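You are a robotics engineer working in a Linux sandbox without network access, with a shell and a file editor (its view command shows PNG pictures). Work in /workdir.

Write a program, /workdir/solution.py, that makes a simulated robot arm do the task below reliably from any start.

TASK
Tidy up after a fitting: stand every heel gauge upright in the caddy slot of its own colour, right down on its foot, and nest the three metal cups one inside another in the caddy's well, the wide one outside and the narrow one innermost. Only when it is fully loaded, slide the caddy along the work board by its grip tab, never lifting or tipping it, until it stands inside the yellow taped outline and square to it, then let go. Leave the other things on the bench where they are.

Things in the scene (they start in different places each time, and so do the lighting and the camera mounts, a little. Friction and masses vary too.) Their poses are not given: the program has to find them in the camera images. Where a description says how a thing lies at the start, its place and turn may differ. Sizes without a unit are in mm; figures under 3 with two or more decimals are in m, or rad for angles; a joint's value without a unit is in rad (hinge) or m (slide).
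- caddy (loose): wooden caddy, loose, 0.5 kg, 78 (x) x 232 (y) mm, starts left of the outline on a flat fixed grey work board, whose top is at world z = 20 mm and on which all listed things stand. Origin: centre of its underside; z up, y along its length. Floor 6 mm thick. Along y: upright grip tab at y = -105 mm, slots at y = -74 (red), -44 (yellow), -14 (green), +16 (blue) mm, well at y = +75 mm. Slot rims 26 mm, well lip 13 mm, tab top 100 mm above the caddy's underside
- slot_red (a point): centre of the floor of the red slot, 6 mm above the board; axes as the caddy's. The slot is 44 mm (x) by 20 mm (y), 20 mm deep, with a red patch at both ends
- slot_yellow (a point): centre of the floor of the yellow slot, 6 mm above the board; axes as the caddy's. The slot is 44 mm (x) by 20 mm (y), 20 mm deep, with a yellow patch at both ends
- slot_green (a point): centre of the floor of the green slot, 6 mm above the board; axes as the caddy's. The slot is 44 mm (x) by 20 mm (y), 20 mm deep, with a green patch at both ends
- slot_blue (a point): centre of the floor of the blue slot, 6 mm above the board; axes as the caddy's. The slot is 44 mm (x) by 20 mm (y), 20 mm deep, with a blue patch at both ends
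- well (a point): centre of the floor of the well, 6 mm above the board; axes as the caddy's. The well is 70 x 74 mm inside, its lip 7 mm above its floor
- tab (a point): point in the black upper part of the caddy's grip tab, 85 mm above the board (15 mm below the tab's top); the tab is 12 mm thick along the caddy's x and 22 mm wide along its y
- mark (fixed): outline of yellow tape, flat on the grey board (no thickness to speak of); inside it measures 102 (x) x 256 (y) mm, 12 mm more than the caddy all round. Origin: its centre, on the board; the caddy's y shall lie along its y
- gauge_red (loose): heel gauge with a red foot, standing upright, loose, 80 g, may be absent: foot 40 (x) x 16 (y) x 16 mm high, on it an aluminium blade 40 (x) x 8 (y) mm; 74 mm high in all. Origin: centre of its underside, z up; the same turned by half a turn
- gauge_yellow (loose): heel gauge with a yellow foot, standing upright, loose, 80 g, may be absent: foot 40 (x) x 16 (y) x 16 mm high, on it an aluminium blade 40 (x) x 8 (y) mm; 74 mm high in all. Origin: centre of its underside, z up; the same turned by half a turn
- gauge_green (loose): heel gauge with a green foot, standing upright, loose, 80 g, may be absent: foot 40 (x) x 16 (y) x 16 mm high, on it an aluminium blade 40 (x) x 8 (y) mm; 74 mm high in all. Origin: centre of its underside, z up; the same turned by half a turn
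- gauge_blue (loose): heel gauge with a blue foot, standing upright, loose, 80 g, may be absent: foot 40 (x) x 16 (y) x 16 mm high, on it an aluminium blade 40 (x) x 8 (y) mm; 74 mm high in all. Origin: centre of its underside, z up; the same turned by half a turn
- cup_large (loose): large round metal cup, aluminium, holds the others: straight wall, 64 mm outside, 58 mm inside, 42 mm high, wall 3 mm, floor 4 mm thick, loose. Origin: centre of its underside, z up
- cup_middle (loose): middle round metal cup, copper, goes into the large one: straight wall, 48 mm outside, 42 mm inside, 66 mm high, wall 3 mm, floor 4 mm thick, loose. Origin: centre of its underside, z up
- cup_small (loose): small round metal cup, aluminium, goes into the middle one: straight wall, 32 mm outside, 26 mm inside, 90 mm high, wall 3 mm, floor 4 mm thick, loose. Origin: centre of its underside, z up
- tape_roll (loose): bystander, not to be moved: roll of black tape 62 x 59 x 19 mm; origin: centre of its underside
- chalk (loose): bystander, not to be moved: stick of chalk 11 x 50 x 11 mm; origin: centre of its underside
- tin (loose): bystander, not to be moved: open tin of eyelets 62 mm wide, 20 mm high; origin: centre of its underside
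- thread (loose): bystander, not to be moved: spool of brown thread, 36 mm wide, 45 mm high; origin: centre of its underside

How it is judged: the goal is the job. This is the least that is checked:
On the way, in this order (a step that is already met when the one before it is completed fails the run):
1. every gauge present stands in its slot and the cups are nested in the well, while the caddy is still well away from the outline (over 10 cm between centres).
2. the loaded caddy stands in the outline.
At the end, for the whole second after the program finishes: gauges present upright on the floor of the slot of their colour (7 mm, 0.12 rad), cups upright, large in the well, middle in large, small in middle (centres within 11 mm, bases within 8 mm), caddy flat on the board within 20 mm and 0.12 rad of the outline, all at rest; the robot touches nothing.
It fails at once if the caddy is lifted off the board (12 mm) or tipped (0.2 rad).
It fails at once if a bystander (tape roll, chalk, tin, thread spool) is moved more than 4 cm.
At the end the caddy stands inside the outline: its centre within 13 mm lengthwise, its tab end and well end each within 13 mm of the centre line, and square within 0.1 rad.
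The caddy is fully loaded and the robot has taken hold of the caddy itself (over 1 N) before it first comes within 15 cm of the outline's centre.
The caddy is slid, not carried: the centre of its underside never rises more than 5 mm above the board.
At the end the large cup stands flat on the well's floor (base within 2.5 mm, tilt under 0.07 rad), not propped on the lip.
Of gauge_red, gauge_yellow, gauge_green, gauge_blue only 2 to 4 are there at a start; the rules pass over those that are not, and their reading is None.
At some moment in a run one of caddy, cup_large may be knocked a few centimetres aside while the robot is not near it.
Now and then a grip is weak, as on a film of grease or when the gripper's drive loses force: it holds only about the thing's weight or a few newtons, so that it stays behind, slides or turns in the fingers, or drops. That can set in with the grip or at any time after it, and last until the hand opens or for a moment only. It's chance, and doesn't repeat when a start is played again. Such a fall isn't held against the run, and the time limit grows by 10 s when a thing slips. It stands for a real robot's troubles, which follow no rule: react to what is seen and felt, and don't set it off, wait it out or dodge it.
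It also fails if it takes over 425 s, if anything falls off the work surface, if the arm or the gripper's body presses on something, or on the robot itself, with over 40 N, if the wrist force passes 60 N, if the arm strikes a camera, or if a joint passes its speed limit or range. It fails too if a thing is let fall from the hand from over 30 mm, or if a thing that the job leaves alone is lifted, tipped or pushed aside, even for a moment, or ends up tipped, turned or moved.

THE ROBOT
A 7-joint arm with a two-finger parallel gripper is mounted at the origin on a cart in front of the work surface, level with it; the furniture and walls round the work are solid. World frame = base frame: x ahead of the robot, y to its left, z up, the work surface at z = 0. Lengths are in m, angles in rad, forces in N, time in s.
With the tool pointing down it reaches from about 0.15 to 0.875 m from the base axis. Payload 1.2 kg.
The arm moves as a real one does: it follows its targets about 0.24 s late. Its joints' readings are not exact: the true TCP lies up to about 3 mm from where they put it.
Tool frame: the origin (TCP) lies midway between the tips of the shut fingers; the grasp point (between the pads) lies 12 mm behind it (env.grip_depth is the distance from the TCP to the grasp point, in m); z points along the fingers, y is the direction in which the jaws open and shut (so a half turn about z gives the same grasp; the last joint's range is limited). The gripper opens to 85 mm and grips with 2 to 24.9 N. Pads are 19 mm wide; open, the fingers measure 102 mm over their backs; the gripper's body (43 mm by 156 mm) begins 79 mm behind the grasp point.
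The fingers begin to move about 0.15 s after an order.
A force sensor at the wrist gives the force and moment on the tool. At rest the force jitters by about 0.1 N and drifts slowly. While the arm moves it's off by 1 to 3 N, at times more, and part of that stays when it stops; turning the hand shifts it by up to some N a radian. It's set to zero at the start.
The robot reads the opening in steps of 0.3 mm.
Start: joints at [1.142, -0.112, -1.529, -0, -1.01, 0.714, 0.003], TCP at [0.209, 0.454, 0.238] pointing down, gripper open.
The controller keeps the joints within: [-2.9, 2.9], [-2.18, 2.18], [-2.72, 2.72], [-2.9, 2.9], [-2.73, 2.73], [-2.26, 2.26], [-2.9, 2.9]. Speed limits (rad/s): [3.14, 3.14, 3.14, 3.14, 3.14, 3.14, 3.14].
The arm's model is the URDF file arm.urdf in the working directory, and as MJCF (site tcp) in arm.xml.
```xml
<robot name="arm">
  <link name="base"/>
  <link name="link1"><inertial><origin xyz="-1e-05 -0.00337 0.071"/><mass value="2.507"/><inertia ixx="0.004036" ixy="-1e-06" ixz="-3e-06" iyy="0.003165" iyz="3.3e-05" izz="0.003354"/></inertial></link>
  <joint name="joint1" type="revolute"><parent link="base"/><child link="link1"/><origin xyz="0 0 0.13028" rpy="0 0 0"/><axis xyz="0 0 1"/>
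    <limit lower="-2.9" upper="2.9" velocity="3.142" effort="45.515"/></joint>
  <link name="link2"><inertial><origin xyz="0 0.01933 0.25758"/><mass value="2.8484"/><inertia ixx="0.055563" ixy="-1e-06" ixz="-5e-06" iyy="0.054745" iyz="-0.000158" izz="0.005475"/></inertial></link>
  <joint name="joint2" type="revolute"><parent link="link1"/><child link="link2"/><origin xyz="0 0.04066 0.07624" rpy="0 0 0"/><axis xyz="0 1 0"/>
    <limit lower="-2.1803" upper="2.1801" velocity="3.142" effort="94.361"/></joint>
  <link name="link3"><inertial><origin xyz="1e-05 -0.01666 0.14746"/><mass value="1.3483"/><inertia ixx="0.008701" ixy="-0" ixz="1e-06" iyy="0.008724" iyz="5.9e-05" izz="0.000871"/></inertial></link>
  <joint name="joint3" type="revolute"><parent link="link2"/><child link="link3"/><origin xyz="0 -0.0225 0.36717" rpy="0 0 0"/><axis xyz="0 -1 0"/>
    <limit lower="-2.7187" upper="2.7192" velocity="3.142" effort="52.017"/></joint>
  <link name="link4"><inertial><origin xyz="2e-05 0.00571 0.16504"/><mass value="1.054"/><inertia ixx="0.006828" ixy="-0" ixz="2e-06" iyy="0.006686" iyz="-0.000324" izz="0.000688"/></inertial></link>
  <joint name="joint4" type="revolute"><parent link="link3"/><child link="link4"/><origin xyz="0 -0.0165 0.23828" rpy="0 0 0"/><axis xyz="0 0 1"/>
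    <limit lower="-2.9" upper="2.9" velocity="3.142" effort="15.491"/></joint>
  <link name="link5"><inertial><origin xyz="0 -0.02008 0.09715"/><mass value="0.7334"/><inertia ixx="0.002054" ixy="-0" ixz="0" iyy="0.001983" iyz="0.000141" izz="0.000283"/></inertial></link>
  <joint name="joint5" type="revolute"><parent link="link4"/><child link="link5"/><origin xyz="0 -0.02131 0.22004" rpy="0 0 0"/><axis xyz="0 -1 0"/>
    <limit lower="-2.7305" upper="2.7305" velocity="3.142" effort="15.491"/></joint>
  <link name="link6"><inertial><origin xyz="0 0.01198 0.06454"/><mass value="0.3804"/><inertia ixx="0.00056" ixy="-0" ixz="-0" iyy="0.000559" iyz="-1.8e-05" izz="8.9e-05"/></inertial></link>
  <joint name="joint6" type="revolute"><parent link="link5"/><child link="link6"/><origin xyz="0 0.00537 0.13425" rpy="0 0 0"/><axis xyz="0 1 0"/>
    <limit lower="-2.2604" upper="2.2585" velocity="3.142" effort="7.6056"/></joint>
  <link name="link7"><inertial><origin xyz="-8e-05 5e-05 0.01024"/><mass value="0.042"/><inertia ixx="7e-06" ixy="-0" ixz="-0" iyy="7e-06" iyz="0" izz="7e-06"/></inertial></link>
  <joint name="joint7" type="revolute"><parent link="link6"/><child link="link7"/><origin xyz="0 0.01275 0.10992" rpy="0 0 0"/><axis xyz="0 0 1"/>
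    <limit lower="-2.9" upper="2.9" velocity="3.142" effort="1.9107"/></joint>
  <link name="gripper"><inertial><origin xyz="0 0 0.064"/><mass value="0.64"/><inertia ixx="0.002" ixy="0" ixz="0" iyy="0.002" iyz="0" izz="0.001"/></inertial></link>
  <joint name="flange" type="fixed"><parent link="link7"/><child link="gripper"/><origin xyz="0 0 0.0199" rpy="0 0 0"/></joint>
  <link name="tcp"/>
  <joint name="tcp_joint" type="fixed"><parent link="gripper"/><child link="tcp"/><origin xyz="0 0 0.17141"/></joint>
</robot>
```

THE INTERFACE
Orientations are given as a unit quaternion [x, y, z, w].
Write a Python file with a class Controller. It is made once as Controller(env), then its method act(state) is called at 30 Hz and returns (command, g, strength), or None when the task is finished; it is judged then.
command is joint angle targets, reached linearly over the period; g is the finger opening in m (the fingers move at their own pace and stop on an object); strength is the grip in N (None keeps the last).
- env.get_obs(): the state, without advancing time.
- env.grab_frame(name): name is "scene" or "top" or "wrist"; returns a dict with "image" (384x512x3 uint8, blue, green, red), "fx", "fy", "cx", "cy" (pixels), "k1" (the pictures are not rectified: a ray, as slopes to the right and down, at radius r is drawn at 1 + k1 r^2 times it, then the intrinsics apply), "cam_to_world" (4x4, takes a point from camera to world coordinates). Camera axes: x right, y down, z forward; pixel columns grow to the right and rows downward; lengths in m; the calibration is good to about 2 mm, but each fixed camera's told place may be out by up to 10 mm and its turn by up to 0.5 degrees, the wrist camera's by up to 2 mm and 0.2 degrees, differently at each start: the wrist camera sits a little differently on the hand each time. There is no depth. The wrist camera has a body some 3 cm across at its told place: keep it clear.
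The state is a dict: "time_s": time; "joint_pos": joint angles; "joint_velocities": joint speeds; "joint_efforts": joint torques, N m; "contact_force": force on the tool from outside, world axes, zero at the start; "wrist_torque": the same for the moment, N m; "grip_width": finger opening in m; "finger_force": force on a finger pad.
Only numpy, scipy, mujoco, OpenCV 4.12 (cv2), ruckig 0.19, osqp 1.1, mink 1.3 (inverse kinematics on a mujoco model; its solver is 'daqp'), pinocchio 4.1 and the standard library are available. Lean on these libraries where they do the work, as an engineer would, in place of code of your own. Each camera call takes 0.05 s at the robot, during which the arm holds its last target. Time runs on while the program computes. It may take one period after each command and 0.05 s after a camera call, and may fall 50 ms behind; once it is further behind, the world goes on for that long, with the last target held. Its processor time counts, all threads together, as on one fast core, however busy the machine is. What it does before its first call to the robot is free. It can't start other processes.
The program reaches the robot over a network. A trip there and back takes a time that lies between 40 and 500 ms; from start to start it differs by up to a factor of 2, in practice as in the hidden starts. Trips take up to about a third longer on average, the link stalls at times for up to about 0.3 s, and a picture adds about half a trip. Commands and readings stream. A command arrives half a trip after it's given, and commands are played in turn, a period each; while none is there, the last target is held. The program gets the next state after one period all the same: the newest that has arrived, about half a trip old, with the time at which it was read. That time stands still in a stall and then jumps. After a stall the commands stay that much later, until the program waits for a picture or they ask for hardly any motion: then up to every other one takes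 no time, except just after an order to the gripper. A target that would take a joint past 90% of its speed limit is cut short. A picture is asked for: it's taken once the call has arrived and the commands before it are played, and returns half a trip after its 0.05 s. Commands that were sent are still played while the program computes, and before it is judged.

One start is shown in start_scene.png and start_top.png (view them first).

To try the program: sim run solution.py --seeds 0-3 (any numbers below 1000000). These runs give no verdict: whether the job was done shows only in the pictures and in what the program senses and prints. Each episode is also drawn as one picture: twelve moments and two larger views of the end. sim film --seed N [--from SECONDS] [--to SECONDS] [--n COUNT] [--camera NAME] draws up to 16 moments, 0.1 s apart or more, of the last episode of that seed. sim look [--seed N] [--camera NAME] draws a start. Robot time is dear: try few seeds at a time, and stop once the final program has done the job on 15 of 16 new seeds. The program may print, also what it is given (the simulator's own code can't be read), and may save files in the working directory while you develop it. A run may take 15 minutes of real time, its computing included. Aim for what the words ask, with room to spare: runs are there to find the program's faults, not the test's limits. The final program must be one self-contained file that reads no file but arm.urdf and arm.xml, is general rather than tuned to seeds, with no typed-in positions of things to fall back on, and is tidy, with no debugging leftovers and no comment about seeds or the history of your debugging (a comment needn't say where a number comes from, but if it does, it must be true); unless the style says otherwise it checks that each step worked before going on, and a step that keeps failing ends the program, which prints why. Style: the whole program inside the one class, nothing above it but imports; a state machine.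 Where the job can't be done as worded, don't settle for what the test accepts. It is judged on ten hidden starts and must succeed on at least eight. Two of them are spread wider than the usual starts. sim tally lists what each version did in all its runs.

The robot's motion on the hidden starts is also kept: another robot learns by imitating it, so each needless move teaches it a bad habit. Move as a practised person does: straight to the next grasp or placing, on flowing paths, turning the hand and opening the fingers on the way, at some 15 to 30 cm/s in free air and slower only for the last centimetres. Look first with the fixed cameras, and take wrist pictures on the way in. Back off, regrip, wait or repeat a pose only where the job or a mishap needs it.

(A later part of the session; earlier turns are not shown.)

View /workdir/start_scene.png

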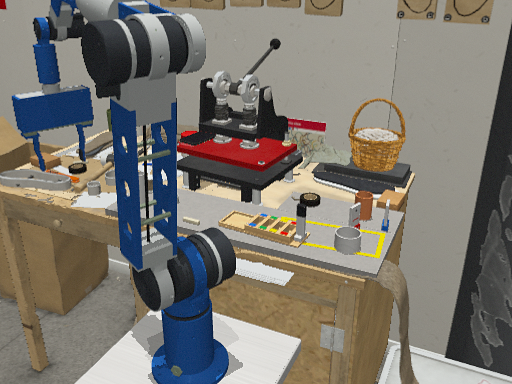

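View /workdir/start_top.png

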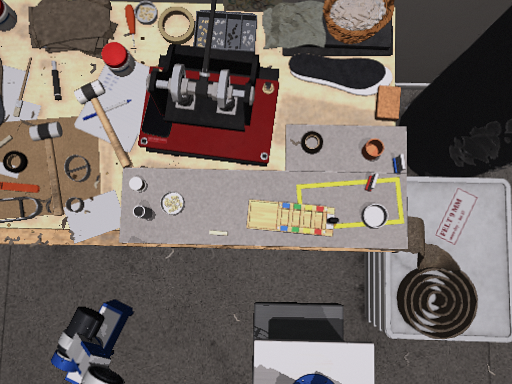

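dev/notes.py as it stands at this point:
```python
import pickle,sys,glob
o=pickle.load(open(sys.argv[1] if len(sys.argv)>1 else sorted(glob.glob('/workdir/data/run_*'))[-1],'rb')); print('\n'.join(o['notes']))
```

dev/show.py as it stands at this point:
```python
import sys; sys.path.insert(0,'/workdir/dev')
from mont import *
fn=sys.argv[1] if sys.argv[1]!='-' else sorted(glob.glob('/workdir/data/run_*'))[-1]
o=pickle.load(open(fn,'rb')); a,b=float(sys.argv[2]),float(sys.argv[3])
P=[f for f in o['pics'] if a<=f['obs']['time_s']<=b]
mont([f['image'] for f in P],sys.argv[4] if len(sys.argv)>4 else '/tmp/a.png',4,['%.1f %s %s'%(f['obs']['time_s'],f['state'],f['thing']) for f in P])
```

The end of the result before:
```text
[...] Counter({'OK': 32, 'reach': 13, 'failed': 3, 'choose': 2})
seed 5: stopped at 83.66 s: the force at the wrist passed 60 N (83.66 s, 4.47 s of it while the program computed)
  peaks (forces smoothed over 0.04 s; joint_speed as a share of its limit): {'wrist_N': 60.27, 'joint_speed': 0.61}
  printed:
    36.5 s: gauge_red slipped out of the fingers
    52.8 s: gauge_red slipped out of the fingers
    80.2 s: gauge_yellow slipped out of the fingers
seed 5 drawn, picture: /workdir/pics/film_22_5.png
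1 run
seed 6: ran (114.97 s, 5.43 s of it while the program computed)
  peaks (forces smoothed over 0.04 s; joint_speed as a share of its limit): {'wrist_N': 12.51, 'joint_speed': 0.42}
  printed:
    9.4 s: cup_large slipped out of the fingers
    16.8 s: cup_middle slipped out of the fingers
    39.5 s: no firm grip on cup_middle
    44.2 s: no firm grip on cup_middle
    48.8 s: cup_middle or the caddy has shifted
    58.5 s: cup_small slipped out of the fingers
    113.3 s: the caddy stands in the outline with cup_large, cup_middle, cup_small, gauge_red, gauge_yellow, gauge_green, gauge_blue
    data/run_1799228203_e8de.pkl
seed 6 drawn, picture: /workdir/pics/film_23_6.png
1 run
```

```bash
cd /workdir; ls -t data | head -3; python dev/notes.py data/run_1799228203_e8de.pkl | awk '$1>15 && $1<70' | uniq; python dev/show.py data/run_1799228203_e8de.pkl 16 68 /tmp/a.png; sim film --seed 5 --from 76 --to 83.6 --n 12
```

View /tmp/a.png

View /workdir/pics/film_22_5.png

```text
run_1799228203_e8de.pkl
run_1799228104_cf85.pkl
run_1799227740_6599.pkl
 15.66 DROP cup_middle carry [508.5 -91.6 192.6]
 16.76 hunt cup_middle cpu 0.00
 18.48    sup caddy 0.98 [525.4  83.6  21.2] yaw -0.115 up 1.000
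 18.48    sup cup_middle 0.09 [532.6 155.5  31.2] yaw -0.115 up 1.000
 18.48    fallen cup_middle [516.4 -22.3]
 18.48    sup cup_middle 0.92 [ 596.3 -157.9   42.4] yaw -2.215 up -0.016
 18.48 inspect cup_middle cpu 1.78
 22.05    sup cup_middle 0.89 [ 596.9 -156.    47. ] yaw -2.222 up -0.028
 22.05    sup cup_middle 0.90 [ 597. -156.   45.] yaw -2.221 up -0.001
 22.05 pick_up cup_middle cpu 0.17
 27.74 put_down cup_middle cpu 0.04
 32.77 reach cup_middle cpu 0.01
 36.17    sup cup_middle 0.75 [529.4 278.5  19.1] yaw -2.094 up 1.000
 36.17 grasp cup_middle cpu 0.04
 39.53 reach cup_middle cpu 0.00
 40.75    sup cup_middle 0.69 [528.9 280.5  18.8] yaw -2.095 up 1.000
 40.75 grasp cup_middle cpu 0.04
 44.18 reach cup_middle cpu 0.00
 45.39    sup cup_middle 0.99 [530.1 276.   19. ] yaw -2.095 up 1.000
 45.39 grasp cup_middle cpu 0.04
 46.92 carry cup_middle cpu 0.01
 48.80    sup cup_middle 0.89 [537.4 164.9  99.6] yaw -0.110 up 1.000
 48.80    held [ 0.  0. 45.] -> [ 0.7  0.1 45. ] pitch 0.000
 48.80    sup caddy 0.21 [525.7  86.8  18.9] yaw -0.145 up 1.000
 48.80    sup caddy 0.96 [535.  124.9  20.5] yaw -0.100 up 1.000
 48.80    sup cup_large 0.94 [544.1 196.   24.6] yaw -0.100 up 1.000
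 48.80 carry cup_middle cpu 0.21
 50.21    sup cup_middle 0.88 [542.5 188.4  96.9] yaw -0.101 up 1.000
 50.21    sup cup_middle 0.88 [542.5 188.5  96.8] yaw -0.101 up 1.000
 50.21    sup cup_middle 0.88 [542.5 188.4  96.9] yaw -0.101 up 1.000
 50.21    held [ 0.7  0.1 45. ] -> [ 0.8  0.1 45.1] pitch 0.000
 50.21    sup caddy 0.96 [535.  124.7  20.3] yaw -0.101 up 1.000
 50.21    sup cup_large 0.95 [543.3 195.4  25. ] yaw -0.101 up 1.000
 50.21 seat cup_middle cpu 0.12
 53.23 reach cup_small cpu 0.01
 55.60    sup cup_small 0.99 [577.3 -80.   18.3] yaw -0.000 up 1.000
 55.60 grasp cup_small cpu 0.04
 57.18 carry cup_small cpu 0.01
 57.48 DROP cup_small carry [577.3 -80.  113.3]
 58.53 hunt cup_small cpu 0.00
 60.08    sup caddy 0.86 [534.9 126.6  19.6] yaw -0.101 up 1.000
 60.08    sup cup_small 0.17 [535.5 189.4  33.6] yaw -0.101 up 1.000
 60.08    fallen cup_small [577.3 -69.3]
 60.08    sup cup_small 1.00 [570.2 -79.3  16.8] yaw -0.001 up 1.000
 60.08 reach cup_small cpu 0.19
 61.38    sup cup_small 0.99 [570.4 -79.1  17.4] yaw -0.000 up 1.000
 61.38 grasp cup_small cpu 0.05
 62.92 carry cup_small cpu 0.01
 65.42    sup cup_small 0.81 [545.4 189.8 136.2] yaw -0.096 up 1.000
 65.42    sup cup_small 0.81 [545.5 189.7 136.4] yaw -0.096 up 1.000
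 65.42    sup cup_small 0.81 [545.4 189.8 136.2] yaw -0.096 up 1.000
 65.42    held [ 0.  0. 69.] -> [ 0.2  0.3 68.4] pitch 0.000
 65.42    sup caddy 0.95 [535.  124.8  20.5] yaw -0.103 up 1.000
 65.42    sup cup_large 0.95 [543.9 195.7  25. ] yaw -0.103 up 1.000
 65.42    sup cup_middle 0.98 [545.2 195.1  30. ] yaw -0.103 up 1.000
 65.42 seat cup_small cpu 0.16
 68.71 reach gauge_red cpu 0.00
picture: /workdir/pics/part_0_5.png
```

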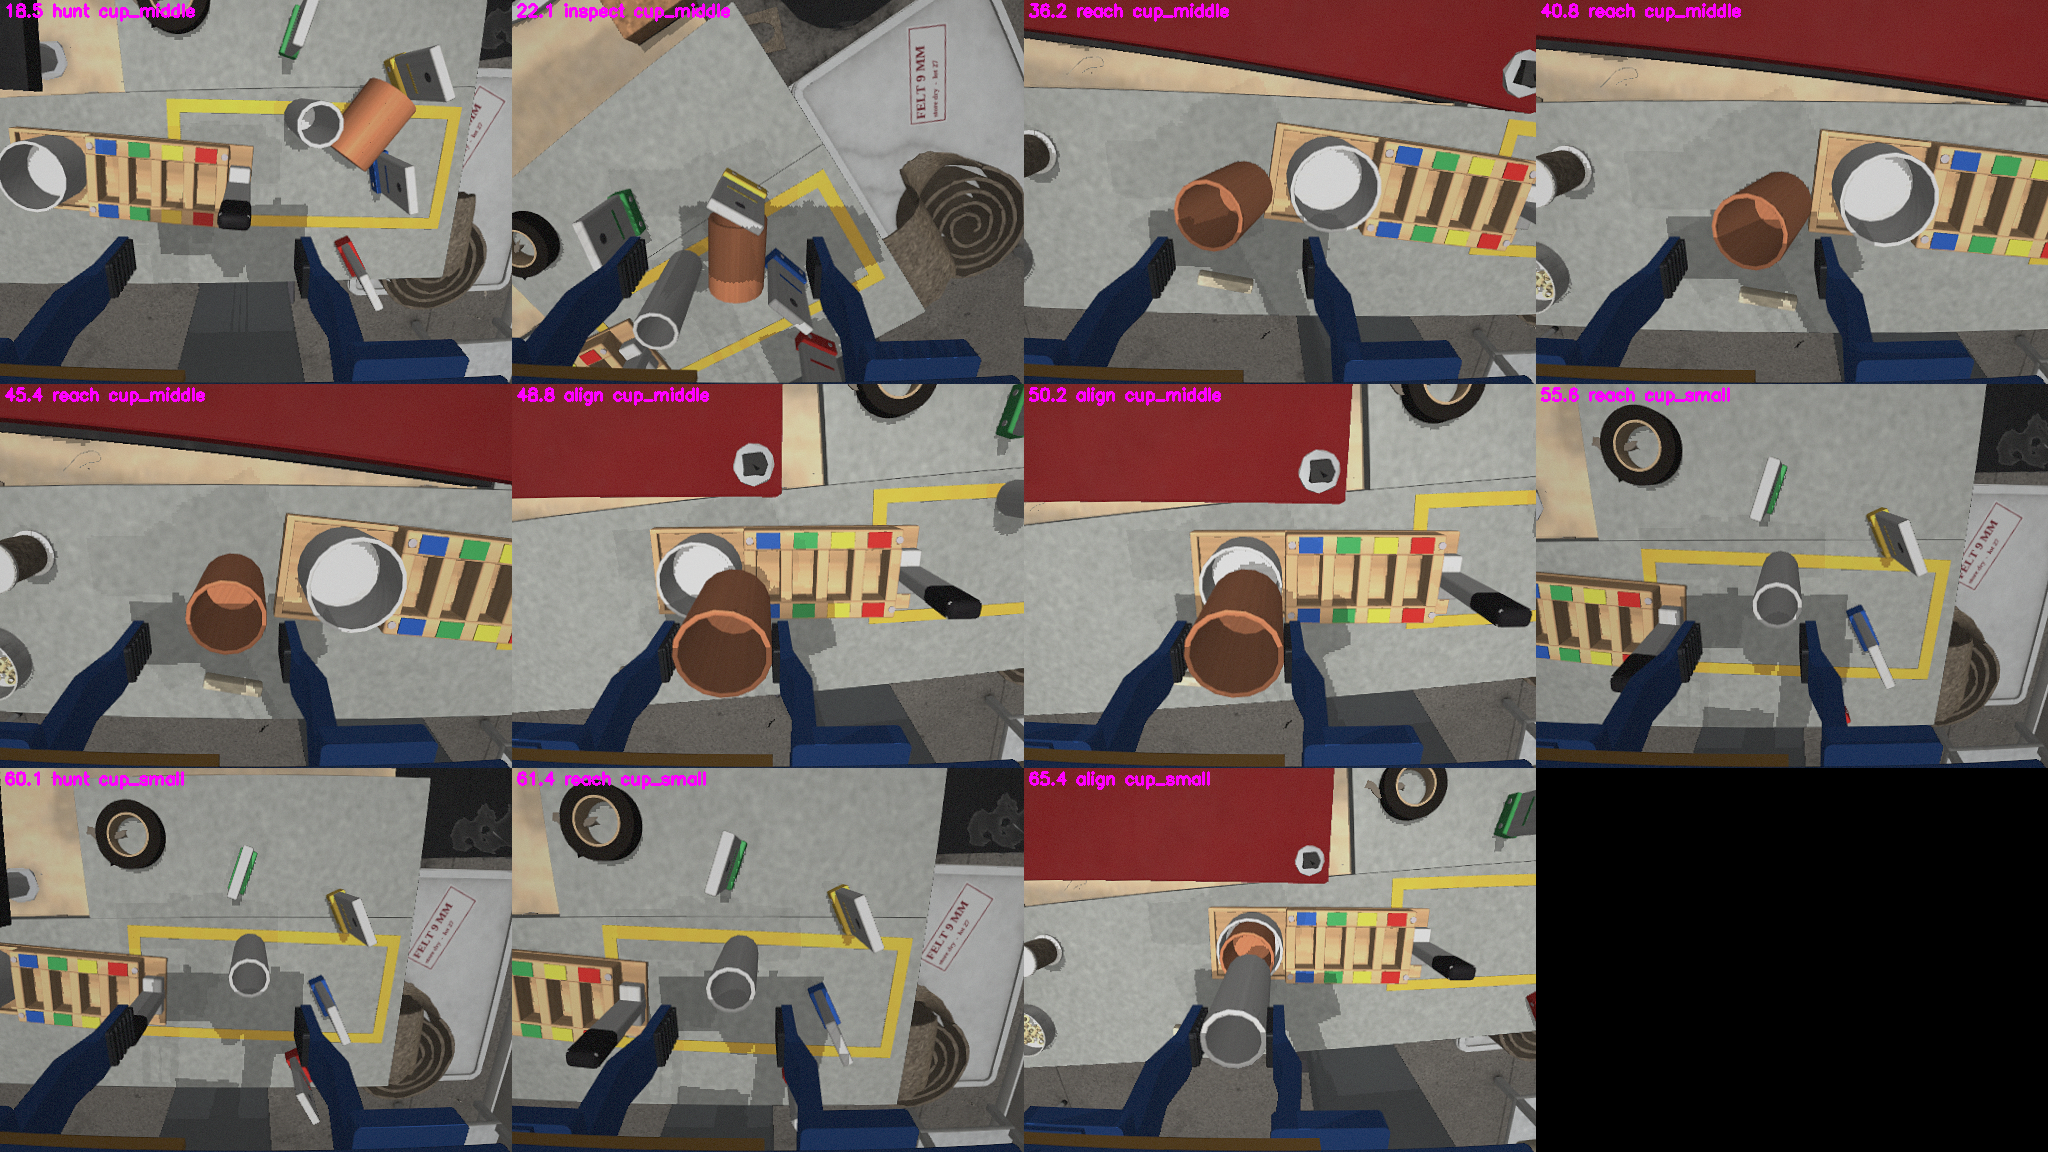

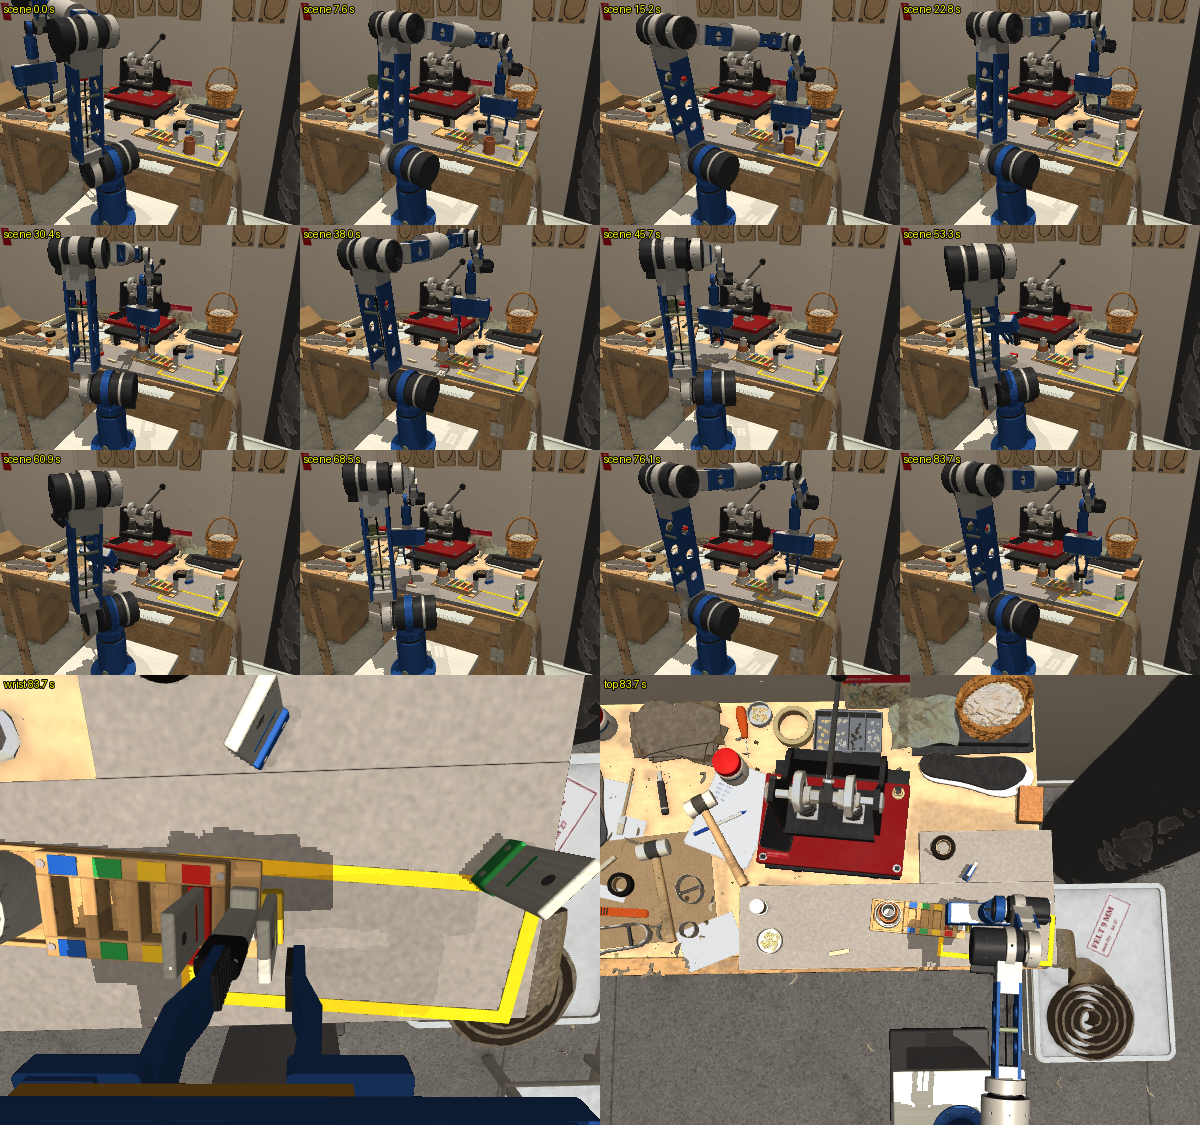

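```bash
cd /workdir && wc -l solution.py && sed -n 1,460p solution.py
```

```bash
cd /workdir && sed -n 460,900p solution.py
```

```bash
cd /workdir && sed -n 900,1400p solution.py
```

```text
1399 solution.py
import itertools
from types import SimpleNamespace

import cv2
import mink
import mujoco
import numpy as np
import ruckig
from scipy.optimize import least_squares
from scipy.spatial.distance import cdist
from scipy.spatial.transform import Rotation


class Controller:
    """Loads the caddy with the cups and heel gauges, then slides it into the outline.

    A state machine: each state is a generator that yields once per control period and returns
    the name of the next state. Things are found by matching models of their edges and colours
    to the pictures. A MuJoCo copy of the scene tells what is hidden from a camera.
    Poses are 4x4 matrices in the world frame, in metres.
    """

    PERIOD = 1 / 30
    BOARD_Z = 0.020
    # The fixed furniture: the work board as x and y ranges, the press behind it as blocks
    # (x, y of the corner nearest the outline; length, width, height), all turned alike.
    BOARD = (((0.400, 0.605), (-0.243, 0.532)), ((0.605, 0.735), (-0.243, 0.087)))
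    PRESS = ((0.605, 0.129, 0.21, 0.335, 0.143), (0.674, 0.172, 0.14, 0.225, 0.210),
             (0.702, 0.152, 0.12, 0.260, 0.370))
    PRESS_YAW = -0.125

    SLOT_Y = {"red": -0.074, "yellow": -0.044, "green": -0.014, "blue": 0.016}
    WELL_Y, TAB_Y, TAB_Z, FLOOR = 0.075, -0.105, 0.085, 0.006
    # Outer radius and height, in nesting order.
    CUPS = {"cup_large": (0.032, 0.042), "cup_middle": (0.024, 0.066), "cup_small": (0.016, 0.090)}
    CUP_FLOOR = 0.004
    GAUGES = tuple("gauge_" + colour for colour in SLOT_Y)
    BYSTANDERS = ("tape_roll", "tin", "thread", "chalk")

    # Hue (centre and half width, degrees) and saturation range of each coloured surface.
    HUES = {"red": (-3, 10, 0.42, 1.1), "yellow": (50, 16, 0.50, 1.1), "green": (132, 25, 0.27, 1.1),
            "blue": (222, 18, 0.33, 1.1), "copper": (19, 9, 0.40, 0.80), "wood": (39, 17, 0.25, 0.56),
            "cream": (44, 20, 0.12, 0.45)}
    PAINTS = (*HUES, "metal", "shiny", "black")
    EDGE_BINS = 12

    # How far a fitted pose may be from its guess, along and about x, y and z.
    ON_BOARD = (0.003, 0.003, 1e-5, 1e-5, 1e-5, 0.03)
    SEEN_CLOSE = (0.004, 0.004, 0.0005, 0.002, 0.002, 0.03)
    SEEN_FIRST = (0.004, 0.004, 0.003, 0.002, 0.002, 0.03)
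    HELD_FIRM = (0.0007, 0.002, 0.0002, 0.003, 0.002, 0.005)
    HELD_SLID = (0.0002, 0.002, 0.003, 0.003, 0.002, 0.005)
    HELD_TURNED = (0.002, 0.002, 0.002, 0.003, 0.03, 0.005)
    IN_PLACE = (0.002, 0.002, 0.0005, 0.004, 0.004, 0.03)
    MAYBE_PROPPED = (0.002, 0.002, 0.001, 0.02, 0.02, 0.03)
    FALLEN = (0.005, 0.005, 0.005, 0.15, 0.15, 0.15)
    SURE = 0.68                 # the support in a wrist picture at which a pose is believed
    HUNT_REACH = 0.11           # how far to either side of the hand a fallen thing is looked for

    # How far the fingertips reach below a thing's top, and how far it goes down past its place's rim.
    DEPTH = {"cup_large": 0.017, "cup_middle": 0.021, "cup_small": 0.021, **dict.fromkeys(GAUGES, 0.023)}
    ENTRY = {"cup_large": 0.007, "cup_middle": 0.038, "cup_small": 0.062, **dict.fromkeys(GAUGES, 0.020)}
    TAB_SPAN = 0.036            # the opening with which the fingers go round the tab
    SPARE = 0.012               # by how much they open wider than a fallen thing
    HOLD_FORCE, TAB_FORCE, BLOCKED_FORCE = 18.0, 24.9, 7.0
    TRAVEL_SPEED, TURNING_SPEED, APPROACH_SPEED, SLIDE_SPEED, CREEP_SPEED = 0.28, 0.2, 0.16, 0.12, 0.045
    TURN_RADIUS = 0.2           # a turn of the hand is paced like a move along an arc of this radius
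    DRAG_YIELD = 0.006          # how far the hand trails its target when it drags the caddy
    MAX_TRIES = 7

    def __init__(self, env):
        cv2.setNumThreads(1)
        self.env = env
        self.shapes = self._shapes()
        self._build_twin()
        coarse = {"board": 0.015, "press": 0.006, "caddy": 0.005, "mark": 0.005,
                  "hand": 0.012, "camera": 0.006, "left": 0.002, "right": 0.002}
        self.models = {name: self._sample_shape(self.shapes[name], coarse.get(name, 0.004))
                       for name in (*coarse, *self.CUPS, *self.GAUGES, *self.BYSTANDERS)}

        arm = mujoco.MjModel.from_xml_path("arm.xml")
        self.commanded, self.measured, self.trial = (mink.Configuration(arm) for _ in range(3))
        self.tool_task = mink.FrameTask("tcp", "site", position_cost=10, orientation_cost=3)
        self.posture_task = mink.PostureTask(arm, cost=np.array((0.001, 0.02, 0.02, 0.05, 0.02, 0.02, 0.001)))
        self.limits = [mink.ConfigurationLimit(arm, min_distance_from_limits=0.05)]

        self.reading = None             # the newest state from the robot
        self.target = None              # where the hand is told to be
        self.mount = None               # the wrist camera in the hand's frame
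        self.opening, self.strength = 0.085, self.HOLD_FORCE
        self.board_z = self.BOARD_Z     # the board's height as the wrist camera sees it
        self.poses = {"press": self._pose(rotvec=(0, 0, self.PRESS_YAW))}
        self.wanted = []                # the things to load
        self.loaded = {}                # those in place, with their poses in the caddy's frame
        self.thing = None               # the one in work
        self.held = None                # its pose in the hand's frame while it is gripped
        self.taken_from = None          # and where it was picked up
        self.caddy_in_hand = None       # the caddy's pose in the hand's frame while the tab is gripped
        self.width = 0.0                # of what the fingers last closed on
        self.slipped_at = None          # where the hand was when that was felt to be gone
        self.seen = set()               # the things that the wrist camera has confirmed
        self.doubted = set()            # those that a check has found not to be in their place
        self.last_known = {}            # where to start looking for those that have gone astray
        self.tries = {}

        self.states = {
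            "survey": self._survey, "choose": self._choose, "reach": self._reach, "grasp": self._grasp,
            "carry": self._carry, "align": self._align, "seat": self._seat,
            "reach_tab": self._reach_tab, "grasp_tab": self._grasp_tab, "slide": self._slide,
            "check_outline": self._check_outline, "leave": self._leave,
            "hunt": self._hunt, "inspect": self._inspect, "pick_up": self._pick_up,
            "put_down": self._put_down, "find_caddy": self._search_caddy}
        self.state = "survey"
        self.running = self._survey()

    def act(self, state):
        self.reading = state
        while self.state in self.states:
            try:
                next(self.running)
                return self.commanded.q.copy(), self.opening, self.strength
            except StopIteration as finished:
                self.state = finished.value
                if self.state in self.states:
                    self.running = self.states[self.state]()
        return None

    # ------------------------------------------------------------------ states

    def _survey(self):
        """Looks with the fixed cameras before the arm moves."""
        joints = np.array(self.reading["joint_pos"])
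        self.commanded.update(joints)
        self.posture_task.set_target(joints)
        self.target = self._hand()
        self.mount = np.linalg.inv(self.target) @ self.env.grab_frame("wrist")["cam_to_world"]
        self._find_all(self._look_fixed("top"), self._look_fixed("scene"))
        missing = [name for name in ("caddy", "mark", *self.CUPS) if name not in self.poses]
        if missing:
            return self._give_up("cannot find " + ", ".join(missing))
        self.wanted = [name for name in (*self.CUPS, *self.GAUGES) if name in self.poses]
        yield
        return "choose"

    def _choose(self):
        """The cups go in first, from the widest; then the gauges; then the caddy is moved."""
        self.thing = next((name for name in self.wanted if name not in self.loaded), "caddy")
        yield from ()
        if self.thing == "caddy":
            return "reach_tab"
        if self.thing not in self.poses:
            return "hunt"
        return "reach" if self._upright(self.poses[self.thing]) else "inspect"

    def _reach(self):
        """Goes above the thing, opening the fingers, and finds it with the wrist camera."""
        name, known = self.thing, self.poses[self.thing]
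        yield from self._travel(self._raised(self._grip_pose(name), self.DEPTH[name] + 0.03), self._span(name))
        view = self._look_wrist()
        guess = known if name in self.seen else self._standing(known)
        for reach in (0.012, 0.07):
            pose, _ = self._search(view, name, guess, reach, 0.25)
            pose = self._fit(view, name, pose, self.SEEN_CLOSE if self.loaded else self.SEEN_FIRST)
            if self._support(view, name, pose) > self.SURE:
                break
        else:
            return self._misplaced(name, f"{name} is not where it was")
        self.poses[name] = self._standing(pose, pose[2, 3])
        self.seen.add(name)
        if np.linalg.norm((pose - known)[:2, 3]) > 0.04:
            return self._retry(f"{name} has moved", "reach")
        return "grasp"

    def _grasp(self):
        """Lowers the fingers round the thing, closes them and checks the grip."""
        name = self.thing
        grip = self._grip_pose(name)
        if (yield from self._lower(grip, self.DEPTH[name], self._blocked())):
            return self._retry(f"the fingers hit something beside {name}", "reach")
        if not (yield from self._close(self._width(name), self.HOLD_FORCE)):
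            yield from self._open(self._span(name))
            return self._retry(f"no firm grip on {name}", "reach")
        self.taken_from = self.poses.pop(name)
        x, _, z = self._apply(np.linalg.inv(grip), self.taken_from[:3, 3])
        self.held = self._pose((x, 0, z), (0, np.pi, 0))
        return "carry" if self._due(name) else "put_down"

    def _carry(self):
        """Lifts the thing over to above its place."""
        if (yield from self._travel(self._raised(self._seat_pose(), 0.04), watch=self._dropped)):
            return self._lost()
        return "align"

    def _align(self):
        """Finds the thing in the fingers, the caddy and its load in one wrist picture."""
        name = self.thing
        view = self._look_wrist()
        yield from ()
        if self._dropped():
            return self._lost()
        if not self._find_held(view) or abs(self.held[0, 2]) > 0.15:
            return self._retry(f"{name} has turned in the fingers", "put_down")
        if not self._find_caddy(view):
            return self._retry("cannot make out the caddy", "find_caddy")
        astray = self._check_load(view, ("cup_large", *list(self.loaded)[-1:]))
        if astray:
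            return self._misplaced(astray, f"{astray} is not in its place", "put_down")
        shift, turn = self._difference(self.target, self._seat_pose())
        if np.linalg.norm(shift[:2]) > 0.02 or np.linalg.norm(turn) > 0.15:
            return self._retry(f"{name} or the caddy has shifted", "carry")
        return "seat"

    def _seat(self):
        """Lowers the thing into its place and lets go once it is felt to stand on the floor."""
        name, seat = self.thing, self._seat_pose()
        entry = self.ENTRY[name]
        straight = self._needed_height([seat])[0] - seat[2, 3] - 0.028
        down = yield from self._set_down(seat, min(straight, self.target[2, 3] - seat[2, 3] - 0.015), entry + 0.006)
        if self._dropped():
            return self._lost()
        if not down:
            yield from self._move(self._raised(seat, entry + 0.035), self.APPROACH_SPEED)
            return self._retry(f"{name} caught on the rim", "align")
        self.poses[name], self.held = seat @ self.held, None
        self.loaded[name] = np.linalg.inv(self.poses["caddy"]) @ self.poses[name]
        self.doubted.discard(name)
        if not (yield from self._open(self.width + (0.008 if name in self.CUPS else 0.006))):
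            return self._give_up("the fingers do not open")
        return "choose"

    def _hunt(self):
        """Looks for a thing that has fallen, first where it was last known and then along the board."""
        name = self.thing
        for place in self._lookouts(self.last_known[name]):
            yield from self._travel(self._down((*place, self.board_z + 0.15), 0), 0.085)
            view = self._look_wrist()
            if self._in_view(view, "caddy") and self._find_caddy(view):
                if self._due(name) and name not in self.doubted and self._seated(view, name) > self.SURE:
                    return "choose"
            pose = self._find_fallen(view, name, place)
            if pose is not None:
                self.poses[name] = self._mouth_checked(view, name, pose)
                self.seen.add(name)
                return "reach" if self._upright(self.poses[name]) else "inspect"
            if name in self.GAUGES and name not in self.seen:
                self.wanted.remove(name)
                return "choose"
        return self._give_up(f"cannot find {name} on the board")

    def _inspect(self):
        """Looks closely at how a fallen thing lies; for a cup, also at which end is open."""
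        name, pose = self.thing, self.poses[self.thing]
        yaw = 0.0
        if abs(pose[2, 2]) < 0.7:
            yaw = (np.arctan2(pose[1, 2], pose[0, 2]) + np.pi / 2) % np.pi - np.pi / 2
        hand = self._down(self._centre(name, pose) + (0, 0, 0.08), yaw)
        yield from self._travel(hand @ self._pose((-0.06 * (name in self.CUPS), 0, 0)), 0.085)
        view = self._look_wrist()
        pose, score = self._refine(view, name, pose)
        if score < self.SURE:
            return self._misplaced(name, f"cannot make out how {name} lies")
        self.poses[name] = self._mouth_checked(view, name, pose)
        return "reach" if self._upright(self.poses[name]) else "pick_up"

    def _pick_up(self):
        """Takes hold of a fallen thing with the hand leaning so that it can then stand it up."""
        name = self.thing
        plan = self._plan_pick_up(name)
        if plan is None:
            neighbour = self._neighbour(name)
            if neighbour is None:
                return self._give_up(f"there is no room to take hold of {name} where it has fallen")
            state = self._retry(f"{neighbour} is in the way of {name}", "reach")
            self.thing = neighbour
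            return state
        grip, width = plan
        opening, before = width + self.SPARE, grip @ self._pose((0, 0, -0.035))
        yield from self._travel(before, opening, speed=self.TURNING_SPEED)
        yield from self._move(before, self.APPROACH_SPEED)
        blocked = yield from self._move(grip, self.CREEP_SPEED, self._blocked())
        if blocked or not (yield from self._close(width, self.TAB_FORCE)):
            yield from self._open(opening)
            yield from self._move(before, self.APPROACH_SPEED)
            return self._misplaced(name, f"no firm grip on {name}")
        self.taken_from = self.poses.pop(name)
        self.held = np.linalg.inv(grip) @ self.taken_from
        return "put_down"

    def _put_down(self):
        """Sets what the hand holds on a free part of the board, to take hold of it afresh."""
        name = self.thing
        hand = self._plan_put_down(self.held, self.target, self.commanded.q, self.width)
        if hand is None:
            return self._give_up(f"there is no room to set {name} down")
        if not (yield from self._travel(self._raised(hand, 0.03), watch=self._dropped, speed=self.TURNING_SPEED)):
            yield from self._set_down(hand, 0.03, 0.02)
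        if self._dropped():
            return self._lost()
        pose, self.held = hand @ self.held, None
        self.poses[name] = pose
        if not (yield from self._open(self.width + self.SPARE)):
            return self._give_up("the fingers do not open")
        return "choose"

    def _search_caddy(self):
        """Moves the arm out of the top camera's view and finds the caddy anew."""
        aside = self._down((self.BOARD[0][0][0] - 0.07, self.target[1, 3], self.board_z + 0.2), 0)
        if (yield from self._travel(aside, watch=None if self.held is None else self._dropped)):
            return self._lost()
        yield from self._wait(2.0, self._arrived)
        for name in ("caddy", *self.loaded):
            del self.poses[name]
        view = self._look_fixed("top")
        pose, score = self._candidates(view, "caddy", self._stances("caddy"), 3)[0]
        if score < 0.35:
            return self._give_up("cannot find the caddy")
        self._put_caddy(self._fit(view, "caddy", pose, self.ON_BOARD))
        return "choose" if self.held is None else "carry"

    def _reach_tab(self):
        """Goes above the grip tab and checks the caddy, its load and the outline."""
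        known = self.poses["caddy"]
        yield from self._travel(self._raised(self._tab_pose(), 0.055), self.TAB_SPAN)
        view = self._look_wrist()
        if not self._find_caddy(view):
            return self._retry("cannot make out the caddy", "find_caddy")
        astray = self._check_load(view, self.wanted)
        if astray:
            return self._misplaced(astray, f"{astray} is not in its place", "choose")
        self._find_mark(view)
        if np.linalg.norm((self.poses["caddy"] - known)[:2, 3]) > 0.04:
            return self._retry("the caddy has moved", "reach_tab")
        return "grasp_tab"

    def _grasp_tab(self):
        """Takes hold of the tab across its thickness, which lets the hand steer the caddy."""
        if (yield from self._lower(self._tab_pose(), 0.027, self._blocked())):
            return self._retry("the fingers hit something beside the tab", "reach_tab")
        if not (yield from self._close(self._width("caddy"), self.TAB_FORCE)):
            yield from self._open(self.TAB_SPAN)
            return self._retry("no firm grip on the tab", "reach_tab")
        self.caddy_in_hand = np.linalg.inv(self.target) @ self.poses["caddy"]
        return "slide"

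    def _slide(self):
        """Draws the caddy along the board into the outline."""
        slipped = yield from self._play(self._plan_slide(), self._dropped)
        yield from self._wait(0.2)
        if slipped or self._dropped():
            self._put_caddy(self._standing(self._hand() @ self._pose((0.04, 0, 0)) @ self.caddy_in_hand))
            yield from self._open(self.TAB_SPAN)
            return self._retry("the tab slipped out of the fingers", "reach_tab")
        return "check_outline"

    def _check_outline(self):
        """Compares caddy and outline in one wrist picture, still holding the tab."""
        view = self._look_wrist()
        expected = self._standing(view.hand @ self.caddy_in_hand)
        self._put_caddy(expected)
        if self._find_caddy(view):
            self._find_mark(view)
            error = self._ends_apart(self.poses["caddy"], self.poses["mark"])
            if error < 0.005:
                return "leave"
            if self._ends_apart(self.poses["caddy"], expected) < 0.006 and not self._dropped():
                return self._retry(f"the caddy stands {error * 1e3:.0f} mm off", "slide")
        yield from self._open(self.TAB_SPAN)
        return self._retry("the tab has shifted in the fingers", "reach_tab")

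    def _leave(self):
        """Lets go and lifts the hand clear."""
        if not (yield from self._open(self.TAB_SPAN)):
            return self._give_up("the fingers do not open")
        yield from self._move(self._raised(self.target, 0.07), self.APPROACH_SPEED)
        print(f"{self.reading['time_s']:.1f} s: the caddy stands in the outline with " + ", ".join(self.loaded))
        return "done"

    def _retry(self, reason, state):
        """Counts a setback with the present thing and names the state that deals with it."""
        self.tries[self.thing] = self.tries.get(self.thing, 0) + 1
        if self.tries[self.thing] > self.MAX_TRIES:
            return self._give_up(reason)
        print(f"{self.reading['time_s']:.1f} s: {reason}")
        return state

    def _give_up(self, reason):
        print(f"{self.reading['time_s']:.1f} s: stopped: {reason}")
        return "failed"

    def _misplaced(self, name, reason, state="hunt"):
        """Forgets where a thing is (and the cups that were in it), so that it will be looked for."""
        cups = list(self.CUPS)
        for gone in cups[cups.index(name):] if name in self.loaded and name in cups else [name]:
            if gone in self.poses:
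                self.last_known[gone] = self._centre(gone, self.poses.pop(gone))
                self.loaded.pop(gone, None)
        return self._retry(reason, state)

    def _lost(self):
        """A thing that slipped out as the lift began is looked for where it was, else where it fell."""
        name, self.held = self.thing, None
        self.last_known[name] = self.slipped_at
        shift = self.slipped_at - self._centre(name, self.taken_from)
        if np.linalg.norm(shift[:2]) < 0.025 and shift[2] < 0.09:
            self.poses[name] = self.taken_from
        return self._retry(f"{name} slipped out of the fingers", "choose")

    def _due(self, name):
        """Whether a thing's place is ready for it."""
        return name not in self.CUPS or all(cup in self.loaded for cup in list(self.CUPS)[:list(self.CUPS).index(name)])

    def _neighbour(self, name):
        """The nearest thing still to be loaded that stands close beside a fallen one, if any."""
        gaps = {other: cdist(self._cloud(other)[:, :2], self._cloud(name)[:, :2]).min() for other in self.wanted
                if other != name and other in self.poses and other not in self.loaded and self._upright(self.poses[other])}
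        return min((other for other in gaps if gaps[other] < 0.07), key=gaps.get, default=None)

    # ------------------------------------------------------------------ grips and places

    def _width(self, name):
        return 2 * self.CUPS[name][0] if name in self.CUPS else 0.012 if name == "caddy" else 0.008

    def _span(self, name):
        """The opening with which the fingers go round a thing."""
        return min(self._width(name) + 0.02, 0.085)

    def _height(self, name):
        return self.CUPS[name][1] if name in self.CUPS else 0.074

    def _centre(self, name, pose):
        return self._apply(pose, np.array((0, 0, self._height(name) / 2)))

    def _down(self, position, yaw):
        """The hand pointing down; at zero yaw the jaws close along y and the camera is on the far side."""
        return self._pose(position, (0, 0, yaw)) @ self._pose(rotvec=(0, np.pi, 0))

    def _roomiest(self, name, position, opening):
        """The downward hand at a position, turned no further than it takes to give it room."""
        def merit(yaw):
            fingers, rest = self._clearance(self._down(position, yaw), opening, name)
            return min(fingers, rest - 0.005, 0.015) - 0.008 * abs(yaw)

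        if merit(0) > 0.0149:
            return self._down(position, 0)
        return self._down(position, max(np.linspace(-1.6, 1.6, 17), key=merit))

    def _grip_pose(self, name):
        pose = self.poses[name]
        position = pose[:3, 3] + (0, 0, self._height(name) - self.DEPTH[name])
        if name in self.CUPS:
            return self._roomiest(name, position, self._span(name))
        return self._down(position, (self._yaw(pose) + np.pi / 2) % np.pi - np.pi / 2)

    def _place(self, name):
        """Where a thing belongs, in the caddy's frame."""
        if name in self.GAUGES:
            return self._pose((0, self.SLOT_Y[name.split("_")[1]], self.FLOOR))
        if name == "cup_large":
            return self._pose((0, self.WELL_Y, self.FLOOR))
        outer = list(self.CUPS)[list(self.CUPS).index(name) - 1]
```

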